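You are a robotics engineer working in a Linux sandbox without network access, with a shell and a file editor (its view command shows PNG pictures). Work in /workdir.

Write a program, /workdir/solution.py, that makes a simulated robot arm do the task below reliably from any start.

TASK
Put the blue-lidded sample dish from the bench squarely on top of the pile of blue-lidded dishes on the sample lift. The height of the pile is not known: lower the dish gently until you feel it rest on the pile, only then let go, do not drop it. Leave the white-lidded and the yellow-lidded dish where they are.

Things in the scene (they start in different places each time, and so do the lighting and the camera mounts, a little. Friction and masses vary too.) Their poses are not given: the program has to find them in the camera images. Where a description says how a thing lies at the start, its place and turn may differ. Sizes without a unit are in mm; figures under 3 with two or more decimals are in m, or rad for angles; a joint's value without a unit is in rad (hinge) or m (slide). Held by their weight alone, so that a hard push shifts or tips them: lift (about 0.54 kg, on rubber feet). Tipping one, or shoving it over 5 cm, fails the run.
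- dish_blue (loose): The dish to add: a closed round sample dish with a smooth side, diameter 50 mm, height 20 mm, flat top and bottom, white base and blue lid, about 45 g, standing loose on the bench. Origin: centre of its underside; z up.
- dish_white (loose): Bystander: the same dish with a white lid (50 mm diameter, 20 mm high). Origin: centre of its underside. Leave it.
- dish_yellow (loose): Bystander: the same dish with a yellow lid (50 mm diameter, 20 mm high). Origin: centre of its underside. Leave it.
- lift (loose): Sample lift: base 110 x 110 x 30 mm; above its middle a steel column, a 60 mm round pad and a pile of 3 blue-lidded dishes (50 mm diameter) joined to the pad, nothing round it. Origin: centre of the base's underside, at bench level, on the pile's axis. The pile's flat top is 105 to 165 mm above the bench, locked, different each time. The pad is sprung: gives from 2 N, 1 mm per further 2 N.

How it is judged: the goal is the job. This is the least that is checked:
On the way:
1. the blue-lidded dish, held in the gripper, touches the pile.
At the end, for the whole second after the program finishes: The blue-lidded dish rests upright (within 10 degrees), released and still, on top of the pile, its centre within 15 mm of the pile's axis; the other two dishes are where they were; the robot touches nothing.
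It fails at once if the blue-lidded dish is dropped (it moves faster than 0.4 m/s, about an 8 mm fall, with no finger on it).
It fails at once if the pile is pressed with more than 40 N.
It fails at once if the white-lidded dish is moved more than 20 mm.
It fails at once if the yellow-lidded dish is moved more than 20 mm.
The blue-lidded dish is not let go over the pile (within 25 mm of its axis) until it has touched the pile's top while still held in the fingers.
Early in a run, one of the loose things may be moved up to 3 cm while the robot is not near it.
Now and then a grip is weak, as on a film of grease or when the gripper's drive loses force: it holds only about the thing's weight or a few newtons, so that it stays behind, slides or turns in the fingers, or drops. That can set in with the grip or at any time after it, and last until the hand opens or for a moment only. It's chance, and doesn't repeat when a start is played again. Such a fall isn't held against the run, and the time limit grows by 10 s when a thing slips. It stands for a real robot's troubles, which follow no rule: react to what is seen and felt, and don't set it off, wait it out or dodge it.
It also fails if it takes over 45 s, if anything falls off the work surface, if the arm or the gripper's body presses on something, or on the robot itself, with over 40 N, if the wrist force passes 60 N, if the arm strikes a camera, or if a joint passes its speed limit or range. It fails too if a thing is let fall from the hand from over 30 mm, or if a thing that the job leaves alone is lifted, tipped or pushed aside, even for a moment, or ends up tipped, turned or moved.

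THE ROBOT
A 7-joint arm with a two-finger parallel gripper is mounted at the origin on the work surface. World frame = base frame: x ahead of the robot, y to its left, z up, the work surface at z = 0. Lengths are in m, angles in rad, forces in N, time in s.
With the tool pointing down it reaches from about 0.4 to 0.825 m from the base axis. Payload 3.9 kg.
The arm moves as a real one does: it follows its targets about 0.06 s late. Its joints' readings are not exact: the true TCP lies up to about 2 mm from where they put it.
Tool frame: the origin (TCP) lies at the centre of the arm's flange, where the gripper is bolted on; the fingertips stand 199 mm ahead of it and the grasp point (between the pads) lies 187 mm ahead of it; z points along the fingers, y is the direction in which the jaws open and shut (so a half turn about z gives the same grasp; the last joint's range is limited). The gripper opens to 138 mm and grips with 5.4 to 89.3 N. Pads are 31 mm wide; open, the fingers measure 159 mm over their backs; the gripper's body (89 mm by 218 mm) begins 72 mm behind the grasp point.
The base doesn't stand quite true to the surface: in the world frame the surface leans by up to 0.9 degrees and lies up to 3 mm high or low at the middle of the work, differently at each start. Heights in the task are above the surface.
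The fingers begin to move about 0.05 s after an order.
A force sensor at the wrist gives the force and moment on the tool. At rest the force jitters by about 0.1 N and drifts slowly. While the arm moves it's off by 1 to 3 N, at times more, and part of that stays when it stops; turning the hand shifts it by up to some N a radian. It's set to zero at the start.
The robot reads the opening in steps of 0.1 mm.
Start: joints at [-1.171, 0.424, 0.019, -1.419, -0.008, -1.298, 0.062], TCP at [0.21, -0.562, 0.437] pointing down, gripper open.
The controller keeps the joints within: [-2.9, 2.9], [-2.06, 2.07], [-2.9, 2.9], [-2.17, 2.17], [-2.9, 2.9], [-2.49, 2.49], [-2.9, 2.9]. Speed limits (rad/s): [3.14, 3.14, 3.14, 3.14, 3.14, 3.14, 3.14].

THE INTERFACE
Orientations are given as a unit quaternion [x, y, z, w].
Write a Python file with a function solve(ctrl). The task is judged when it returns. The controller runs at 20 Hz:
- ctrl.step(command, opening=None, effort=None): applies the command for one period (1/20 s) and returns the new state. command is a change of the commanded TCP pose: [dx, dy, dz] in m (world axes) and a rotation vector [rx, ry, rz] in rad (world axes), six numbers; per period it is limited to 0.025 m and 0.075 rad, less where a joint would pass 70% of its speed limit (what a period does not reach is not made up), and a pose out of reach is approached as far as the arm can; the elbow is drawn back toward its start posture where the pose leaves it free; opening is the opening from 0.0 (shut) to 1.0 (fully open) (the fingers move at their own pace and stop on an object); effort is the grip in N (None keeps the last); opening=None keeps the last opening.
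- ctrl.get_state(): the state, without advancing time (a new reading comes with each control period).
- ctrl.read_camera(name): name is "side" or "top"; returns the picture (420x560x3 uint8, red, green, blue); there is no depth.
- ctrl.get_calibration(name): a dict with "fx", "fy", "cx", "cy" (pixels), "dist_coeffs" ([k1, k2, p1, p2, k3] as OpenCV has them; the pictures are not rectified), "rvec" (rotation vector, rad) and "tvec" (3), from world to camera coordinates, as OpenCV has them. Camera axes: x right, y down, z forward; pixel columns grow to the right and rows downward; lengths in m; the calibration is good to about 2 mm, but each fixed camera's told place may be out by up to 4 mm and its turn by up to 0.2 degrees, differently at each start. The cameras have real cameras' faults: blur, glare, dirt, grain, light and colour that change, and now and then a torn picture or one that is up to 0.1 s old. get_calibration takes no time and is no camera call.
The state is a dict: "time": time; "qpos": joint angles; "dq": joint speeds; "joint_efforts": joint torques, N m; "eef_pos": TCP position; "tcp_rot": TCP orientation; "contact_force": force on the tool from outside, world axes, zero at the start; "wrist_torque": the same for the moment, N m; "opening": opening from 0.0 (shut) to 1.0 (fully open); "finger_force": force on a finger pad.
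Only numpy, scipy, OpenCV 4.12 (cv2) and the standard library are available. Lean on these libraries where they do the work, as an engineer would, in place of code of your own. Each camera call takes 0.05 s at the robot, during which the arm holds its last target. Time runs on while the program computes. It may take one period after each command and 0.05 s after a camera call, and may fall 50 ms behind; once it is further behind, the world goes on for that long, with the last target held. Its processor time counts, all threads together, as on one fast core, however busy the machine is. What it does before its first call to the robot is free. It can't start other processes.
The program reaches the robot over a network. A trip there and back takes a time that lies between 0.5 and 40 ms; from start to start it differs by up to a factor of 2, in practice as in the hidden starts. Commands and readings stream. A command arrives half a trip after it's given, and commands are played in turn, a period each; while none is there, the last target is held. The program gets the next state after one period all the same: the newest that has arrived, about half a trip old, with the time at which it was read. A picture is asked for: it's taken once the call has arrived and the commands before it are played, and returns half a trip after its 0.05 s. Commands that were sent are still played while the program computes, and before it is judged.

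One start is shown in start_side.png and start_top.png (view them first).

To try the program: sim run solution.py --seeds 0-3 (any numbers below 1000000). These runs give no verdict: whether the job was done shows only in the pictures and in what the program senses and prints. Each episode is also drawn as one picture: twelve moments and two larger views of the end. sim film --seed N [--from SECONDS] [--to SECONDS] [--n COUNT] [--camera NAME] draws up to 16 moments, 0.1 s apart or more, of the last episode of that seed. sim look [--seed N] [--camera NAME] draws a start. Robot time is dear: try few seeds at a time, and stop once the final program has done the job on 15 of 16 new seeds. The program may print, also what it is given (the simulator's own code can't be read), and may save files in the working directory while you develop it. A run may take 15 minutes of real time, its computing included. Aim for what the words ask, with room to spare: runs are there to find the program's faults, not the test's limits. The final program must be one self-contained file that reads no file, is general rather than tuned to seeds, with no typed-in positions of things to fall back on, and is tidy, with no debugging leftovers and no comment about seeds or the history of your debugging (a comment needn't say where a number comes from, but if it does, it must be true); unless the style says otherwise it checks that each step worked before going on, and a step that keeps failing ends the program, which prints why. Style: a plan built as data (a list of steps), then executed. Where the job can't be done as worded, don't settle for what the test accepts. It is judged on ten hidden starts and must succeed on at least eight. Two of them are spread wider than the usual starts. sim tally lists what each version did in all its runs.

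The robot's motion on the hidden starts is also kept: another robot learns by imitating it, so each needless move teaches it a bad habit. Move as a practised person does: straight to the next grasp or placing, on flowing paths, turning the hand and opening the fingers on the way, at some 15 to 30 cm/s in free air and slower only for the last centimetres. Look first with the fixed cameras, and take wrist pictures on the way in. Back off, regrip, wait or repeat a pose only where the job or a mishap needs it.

View /workdir/start_side.png

View /workdir/start_top.png

```bash
cd /workdir; ls -la; sim --help; sim run --help; sim look --help; sim film --help; nproc; python3 -V
```

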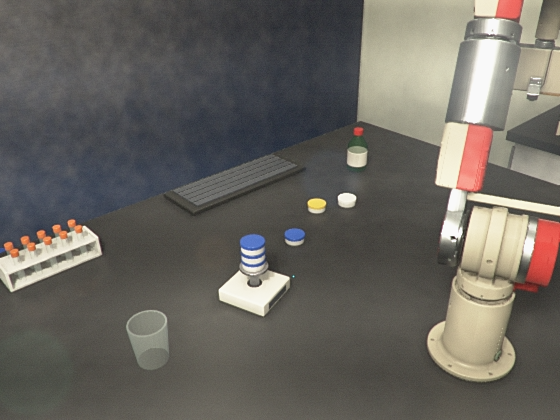

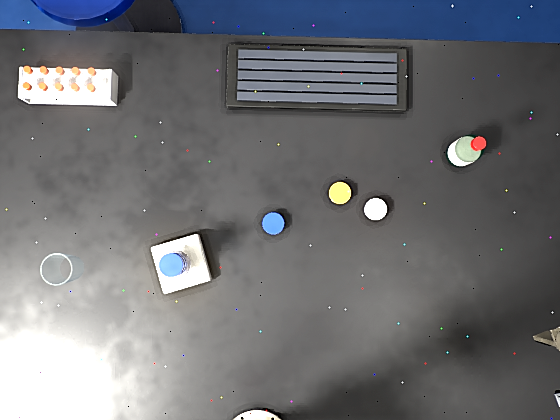

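```text
total 544
drwxr-xr-x  3 agent agent   4096 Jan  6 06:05 .
drwxr-xr-x 23 root  root    4096 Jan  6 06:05 ..
drwxr-xr-x  2 agent agent   4096 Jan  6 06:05 pics
-rw-r--r--  1 agent agent 329629 Jan  1  1970 start_side.png
-rw-r--r--  1 agent agent 212442 Jan  1  1970 start_top.png
usage: sim [-h] {run,look,film,tally} ...

positional arguments:
  {run,look,film,tally}

options:
  -h, --help            show this help message and exit
usage: sim run [-h] [--seeds SEEDS] [--film] program

positional arguments:
  program

options:
  -h, --help     show this help message and exit
  --seeds SEEDS
  --film
usage: sim look [-h] [--seed SEED] [--camera CAMERA]

options:
  -h, --help       show this help message and exit
  --seed SEED
  --camera CAMERA
usage: sim film [-h] [--seed SEED] [--from START] [--to STOP] [--n N]
                [--camera CAMERA]

options:
  -h, --help       show this help message and exit
  --seed SEED
  --from START
  --to STOP
  --n N
  --camera CAMERA
4
Python 3.13.15
```

```bash
cd /workdir; mkdir -p data; cat > probe.py <<'E'
import numpy as np, pickle, time, os
def solve(ctrl):
    s=ctrl.get_state(); print(s)
    d={'state':s,'cal':{n:ctrl.get_calibration(n) for n in('side','top')},'side':[],'top':[]}
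    print(d['cal'])
    for i in range(3):
        for n in('side','top'):
            d[n].append(ctrl.read_camera(n))
    print(ctrl.get_state()['time'])
    k=len(os.listdir('data'))
    pickle.dump(d,open(f'data/p{k}_{time.time_ns()}.pkl','wb'))
E
sim run probe.py --seeds 0-3; ls -la data pics; sim look --seed 5
```

```text
seed 0: ran (1.8 s)
  peaks (forces smoothed over 0.04 s; joint_speed as a share of its limit): {'wrist_N': 2.47, 'joint_speed': 0.02}
  printed:
    {'time': 0.0, 'qpos': array([-1.16751606,  0.43335697,  0.02593422, -1.42772953, -0.00342384,
           -1.29619185,  0.06228222]), 'dq': array([-0.00090183, -0.03821088, -0.00742232,  0.02768634, -0.00837579,
            0.00893123,  0.0015686 ]), 'joint_efforts': array([-8.53178323e-01, -2.79029475e+01, -1.65260395e+00,  1.21875993e+01,
           -9.15751662e-01, -1.36526282e-01,  1.52531819e-02]), 'eef_pos': array([ 0.21580214, -0.56009538,  0.42816361]), 'tcp_rot': array([ 0.82382775, -0.56677414, -0.00470946, -0.00726149]), 'contact_force': array([0., 0., 0.]), 'wrist_torque': array([-0.00264676, -0.00171202, -0.00398115]), 'finger_force': 0.0, 'opening': 1.0002762029364733}
    {'side': {'fx': 529.4333333333334, 'fy': 529.4333333333334, 'cx': 294.20000000000005, 'cy': 221.98333333333332, 'dist_coeffs': array([-0.0024,  0.    ,  0.    ,  0.    ,  0.    ]), 'rvec': array([ 0.98201203, -2.22231675,  1.27911168]), 'tvec': array([0.31411587, 0.24524039, 0.95158796])}, 'top': {'fx': 516.25, 'fy': 516.25, 'cx': 283.78749999999997, 'cy': 215.88750000000002, 'dist_coeffs': array([0., 0., 0., 0., 0.]), 'rvec': array([ 2.16563034, -2.17910477,  0.09191236]), 'tvec': array([-0.05036868,  0.522475  ,  1.13176695])}}
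    0.4833
seed 1: ran (1.78 s)
  peaks (forces smoothed over 0.04 s; joint_speed as a share of its limit): {'wrist_N': 2.92, 'joint_speed': 0.02}
  printed:
    {'time': 0.0, 'qpos': array([-1.17597785,  0.43341436,  0.02579216, -1.42741899, -0.00384269,
           -1.29542784,  0.0621393 ]), 'dq': array([-0.00700164, -0.03556797, -0.0066466 ,  0.01720627, -0.01330387,
            0.02818215, -0.00147478]), 'joint_efforts': array([ 3.98324966e-01, -2.81914096e+01, -1.30980141e+00,  1.20337623e+01,
           -7.28728799e-01, -1.45040876e-01,  5.84192790e-03]), 'eef_pos': array([ 0.21101964, -0.56212976,  0.42826907]), 'tcp_rot': array([ 0.82146192, -0.57020589, -0.00436255, -0.0068217 ]), 'contact_force': array([0., 0., 0.]), 'wrist_torque': array([ 0.00392863, -0.00898854,  0.00265935]), 'finger_force': 0.0, 'opening': 1.0002762029364733}
    {'side': {'fx': 529.4333333333334, 'fy': 529.4333333333334, 'cx': 294.20000000000005, 'cy': 221.98333333333332, 'dist_coeffs': array([-0.0024,  0.    ,  0.    ,  0.    ,  0.    ]), 'rvec': array([ 0.94744028, -2.24512765,  1.26319137]), 'tvec': array([0.3320499 , 0.2332792 , 0.97199596])}, 'top': {'fx': 516.25, 'fy': 516.25, 'cx': 283.78749999999997, 'cy': 215.88750000000002, 'dist_coeffs': array([0., 0., 0., 0., 0.]), 'rvec': array([ 2.1547271 , -2.19869718,  0.09612817]), 'tvec': array([-0.03058245,  0.52115815,  1.1539874 ])}}
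    0.4667
seed 2: ran (1.78 s)
  peaks (forces smoothed over 0.04 s; joint_speed as a share of its limit): {'wrist_N': 2.66, 'joint_speed': 0.01}
  printed:
    {'time': 0.0, 'qpos': array([-1.16645706,  0.43337986,  0.02640713, -1.42762708, -0.00346007,
           -1.29549439,  0.05987964]), 'dq': array([-0.01206991, -0.03730155, -0.01490169,  0.01841507, -0.01191831,
            0.02304246,  0.00470611]), 'joint_efforts': array([-9.90831328e-01, -2.78790250e+01, -1.23252926e+00,  1.21818486e+01,
           -8.77934508e-01, -8.12255348e-02,  8.05938235e-03]), 'eef_pos': array([ 0.21666092, -0.55993708,  0.42817216]), 'tcp_rot': array([ 0.82493327, -0.56516855, -0.00432868, -0.00713275]), 'contact_force': array([0., 0., 0.]), 'wrist_torque': array([ 0.00098941,  0.00516183, -0.00281133]), 'finger_force': 0.0, 'opening': 1.0002762029364733}
    {'side': {'fx': 529.4333333333334, 'fy': 529.4333333333334, 'cx': 294.20000000000005, 'cy': 221.98333333333332, 'dist_coeffs': array([-0.0024,  0.    ,  0.    ,  0.    ,  0.    ]), 'rvec': array([ 0.9663188 , -2.23480119,  1.26308407]), 'tvec': array([0.32374076, 0.24988641, 0.98388206])}, 'top': {'fx': 516.25, 'fy': 516.25, 'cx': 283.78749999999997, 'cy': 215.88750000000002, 'dist_coeffs': array([0., 0., 0., 0., 0.]), 'rvec': array([ 2.19580828, -2.16173824,  0.12303383]), 'tvec': array([-0.0604592 ,  0.52255914,  1.15026589])}}
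    0.4667
seed 3: ran (1.74 s)
  peaks (forces smoothed over 0.04 s; joint_speed as a share of its limit): {'wrist_N': 2.83, 'joint_speed': 0.02}
  printed:
    {'time': 0.0, 'qpos': array([-1.16649247,  0.43342589,  0.02611638, -1.42759002, -0.00346254,
           -1.29543764,  0.05921204]), 'dq': array([-0.01738235, -0.03565183, -0.01762011,  0.02111257, -0.01861331,
            0.02720907,  0.00391163]), 'joint_efforts': array([-1.27552330e+00, -2.82959338e+01, -1.89077277e+00,  1.21070929e+01,
           -8.86363701e-01, -2.55327321e-01,  1.34417903e-02]), 'eef_pos': array([ 0.21651881, -0.56000131,  0.42816946]), 'tcp_rot': array([ 0.82503742, -0.56501721, -0.00433782, -0.00707046]), 'contact_force': array([0., 0., 0.]), 'wrist_torque': array([-0.00261468, -0.00363487, -0.00555835]), 'finger_force': 0.0, 'opening': 1.0002762029364733}
    {'side': {'fx': 529.4333333333334, 'fy': 529.4333333333334, 'cx': 294.20000000000005, 'cy': 221.98333333333332, 'dist_coeffs': array([-0.0024,  0.    ,  0.    ,  0.    ,  0.    ]), 'rvec': array([ 0.94426423, -2.202166  ,  1.31304233]), 'tvec': array([0.30713735, 0.23645963, 0.9697726 ])}, 'top': {'fx': 516.25, 'fy': 516.25, 'cx': 283.78749999999997, 'cy': 215.88750000000002, 'dist_coeffs': array([0., 0., 0., 0., 0.]), 'rvec': array([ 2.19818057, -2.1483241 ,  0.07150108]), 'tvec': array([-0.03781186,  0.50130414,  1.15868337])}}
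    0.4333
4 run
data:
total 16552
drwxr-xr-x 2 agent agent    4096 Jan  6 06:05 .
drwxr-xr-x 4 agent agent    4096 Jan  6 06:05 ..
-rw-r--r-- 1 agent agent 4235211 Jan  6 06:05 p0_1799215539900064321.pkl
-rw-r--r-- 1 agent agent 4235211 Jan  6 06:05 p1_1799215540165216792.pkl
-rw-r--r-- 1 agent agent 4235211 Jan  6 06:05 p2_1799215540181034781.pkl
-rw-r--r-- 1 agent agent 4235211 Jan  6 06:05 p3_1799215540382982242.pkl

pics:
total 8
drwxr-xr-x 2 agent agent 4096 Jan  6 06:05 .
drwxr-xr-x 4 agent agent 4096 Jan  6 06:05 ..
picture: /workdir/pics/look_1.png
```

```bash
cd /workdir; cat > view.py <<'E'
import pickle,glob,cv2,numpy as np
rows=[];rows2=[]
for f in sorted(glob.glob('data/p*.pkl')):
    d=pickle.load(open(f,'rb'))
    rows.append(np.hstack([d['side'][0],d['top'][0],d['top'][1]]))
    for n in d['cal']:
        c=d['cal'][n];R=cv2.Rodrigues(c['rvec'])[0];print(n,-R.T@c['tvec'])
cv2.imwrite('v.png',np.vstack(rows)[...,::-1])
E
python3 view.py
```

View /workdir/v.png

View /workdir/pics/look_1.png

```text
side [-0.32741562  0.73201047  0.6690778 ]
top [ 0.40765502 -0.04455475  1.19461919]
side [-0.30362204  0.72274206  0.72161817]
top [ 0.40904732 -0.03492007  1.19636778]
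side [-0.29678437  0.70725291  0.68995915]
top [ 0.41786556 -0.05999702  1.17396861]
side [-0.28875922  0.72809759  0.70423326]
top [ 0.41737347 -0.03939509  1.19518845]
```

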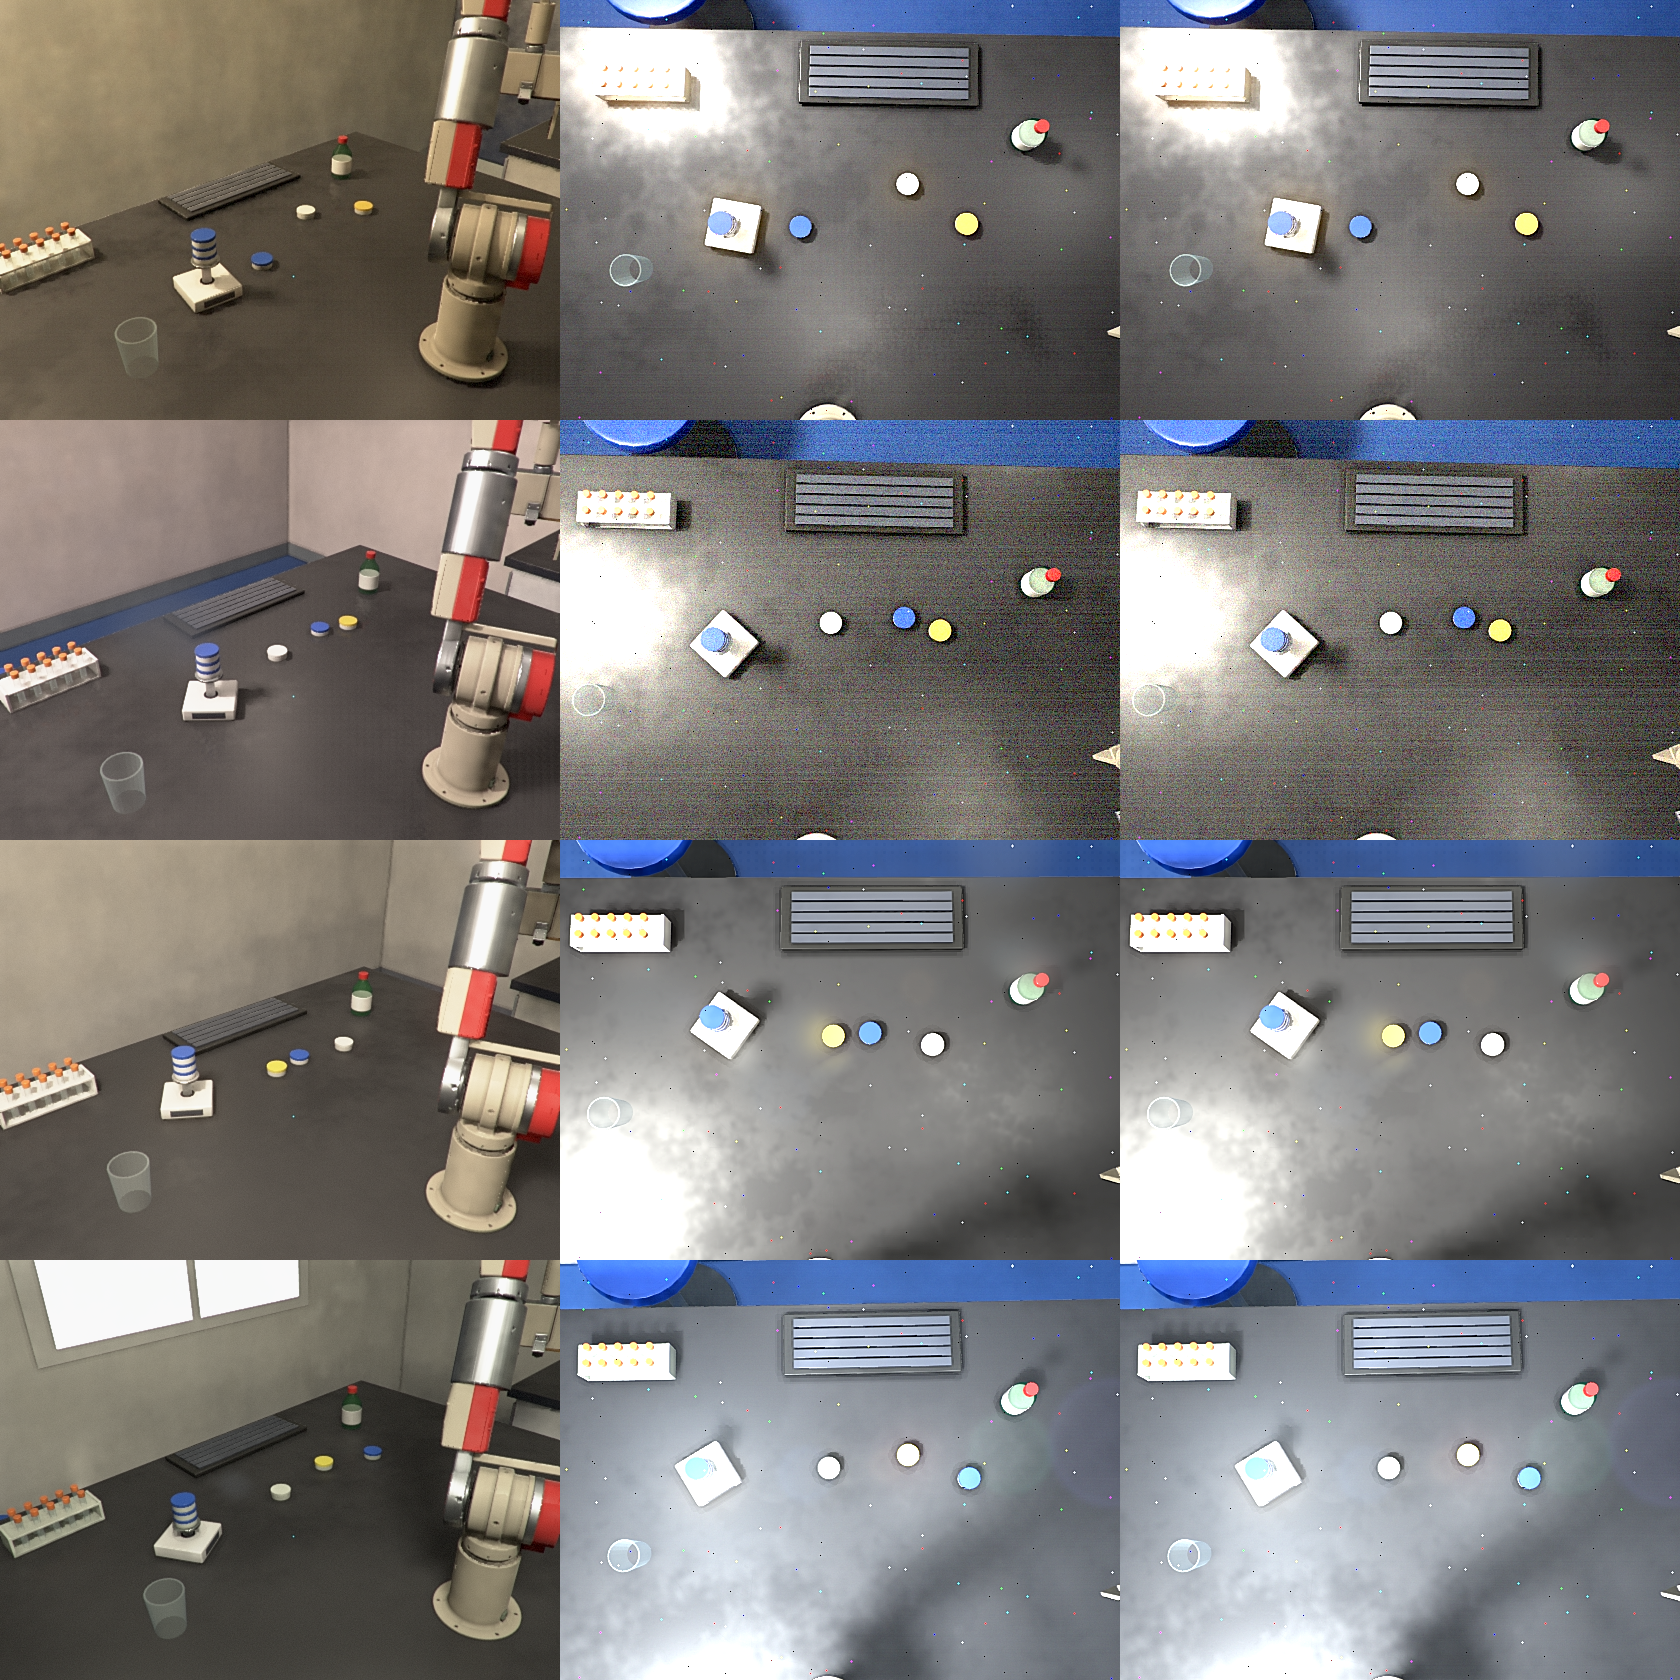

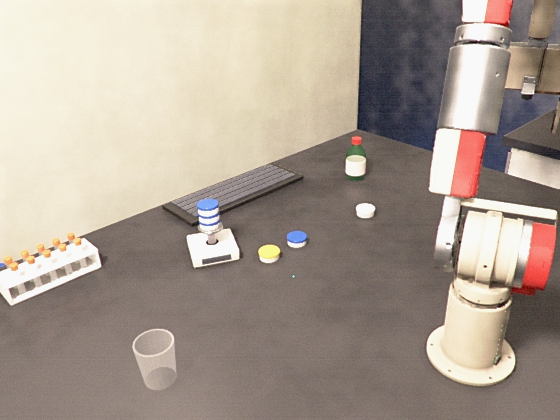

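```bash
cd /workdir; for s in $(seq 10 29); do for c in top side; do p=$(sim look --seed $s --camera $c | awk '{print $2}'); cp $p data/look_${s}_$c.png; done; done; python3 -c "
import cv2,numpy as np
for c in('top','side'):
    ims=[cv2.imread(f'data/look_{s}_{c}.png') for s in range(10,30)]
    print(ims[0].shape)
    ims=[i[100:360,60:500] if c=='top' else i[130:390,60:500] for i in ims]
    cv2.imwrite(f'v_{c}.png',np.vstack([np.hstack(ims[i:i+4]) for i in range(0,20,4)]))
"
```

View /workdir/v_top.png

View /workdir/v_side.png

```text
(420, 560, 3)
(420, 560, 3)
```

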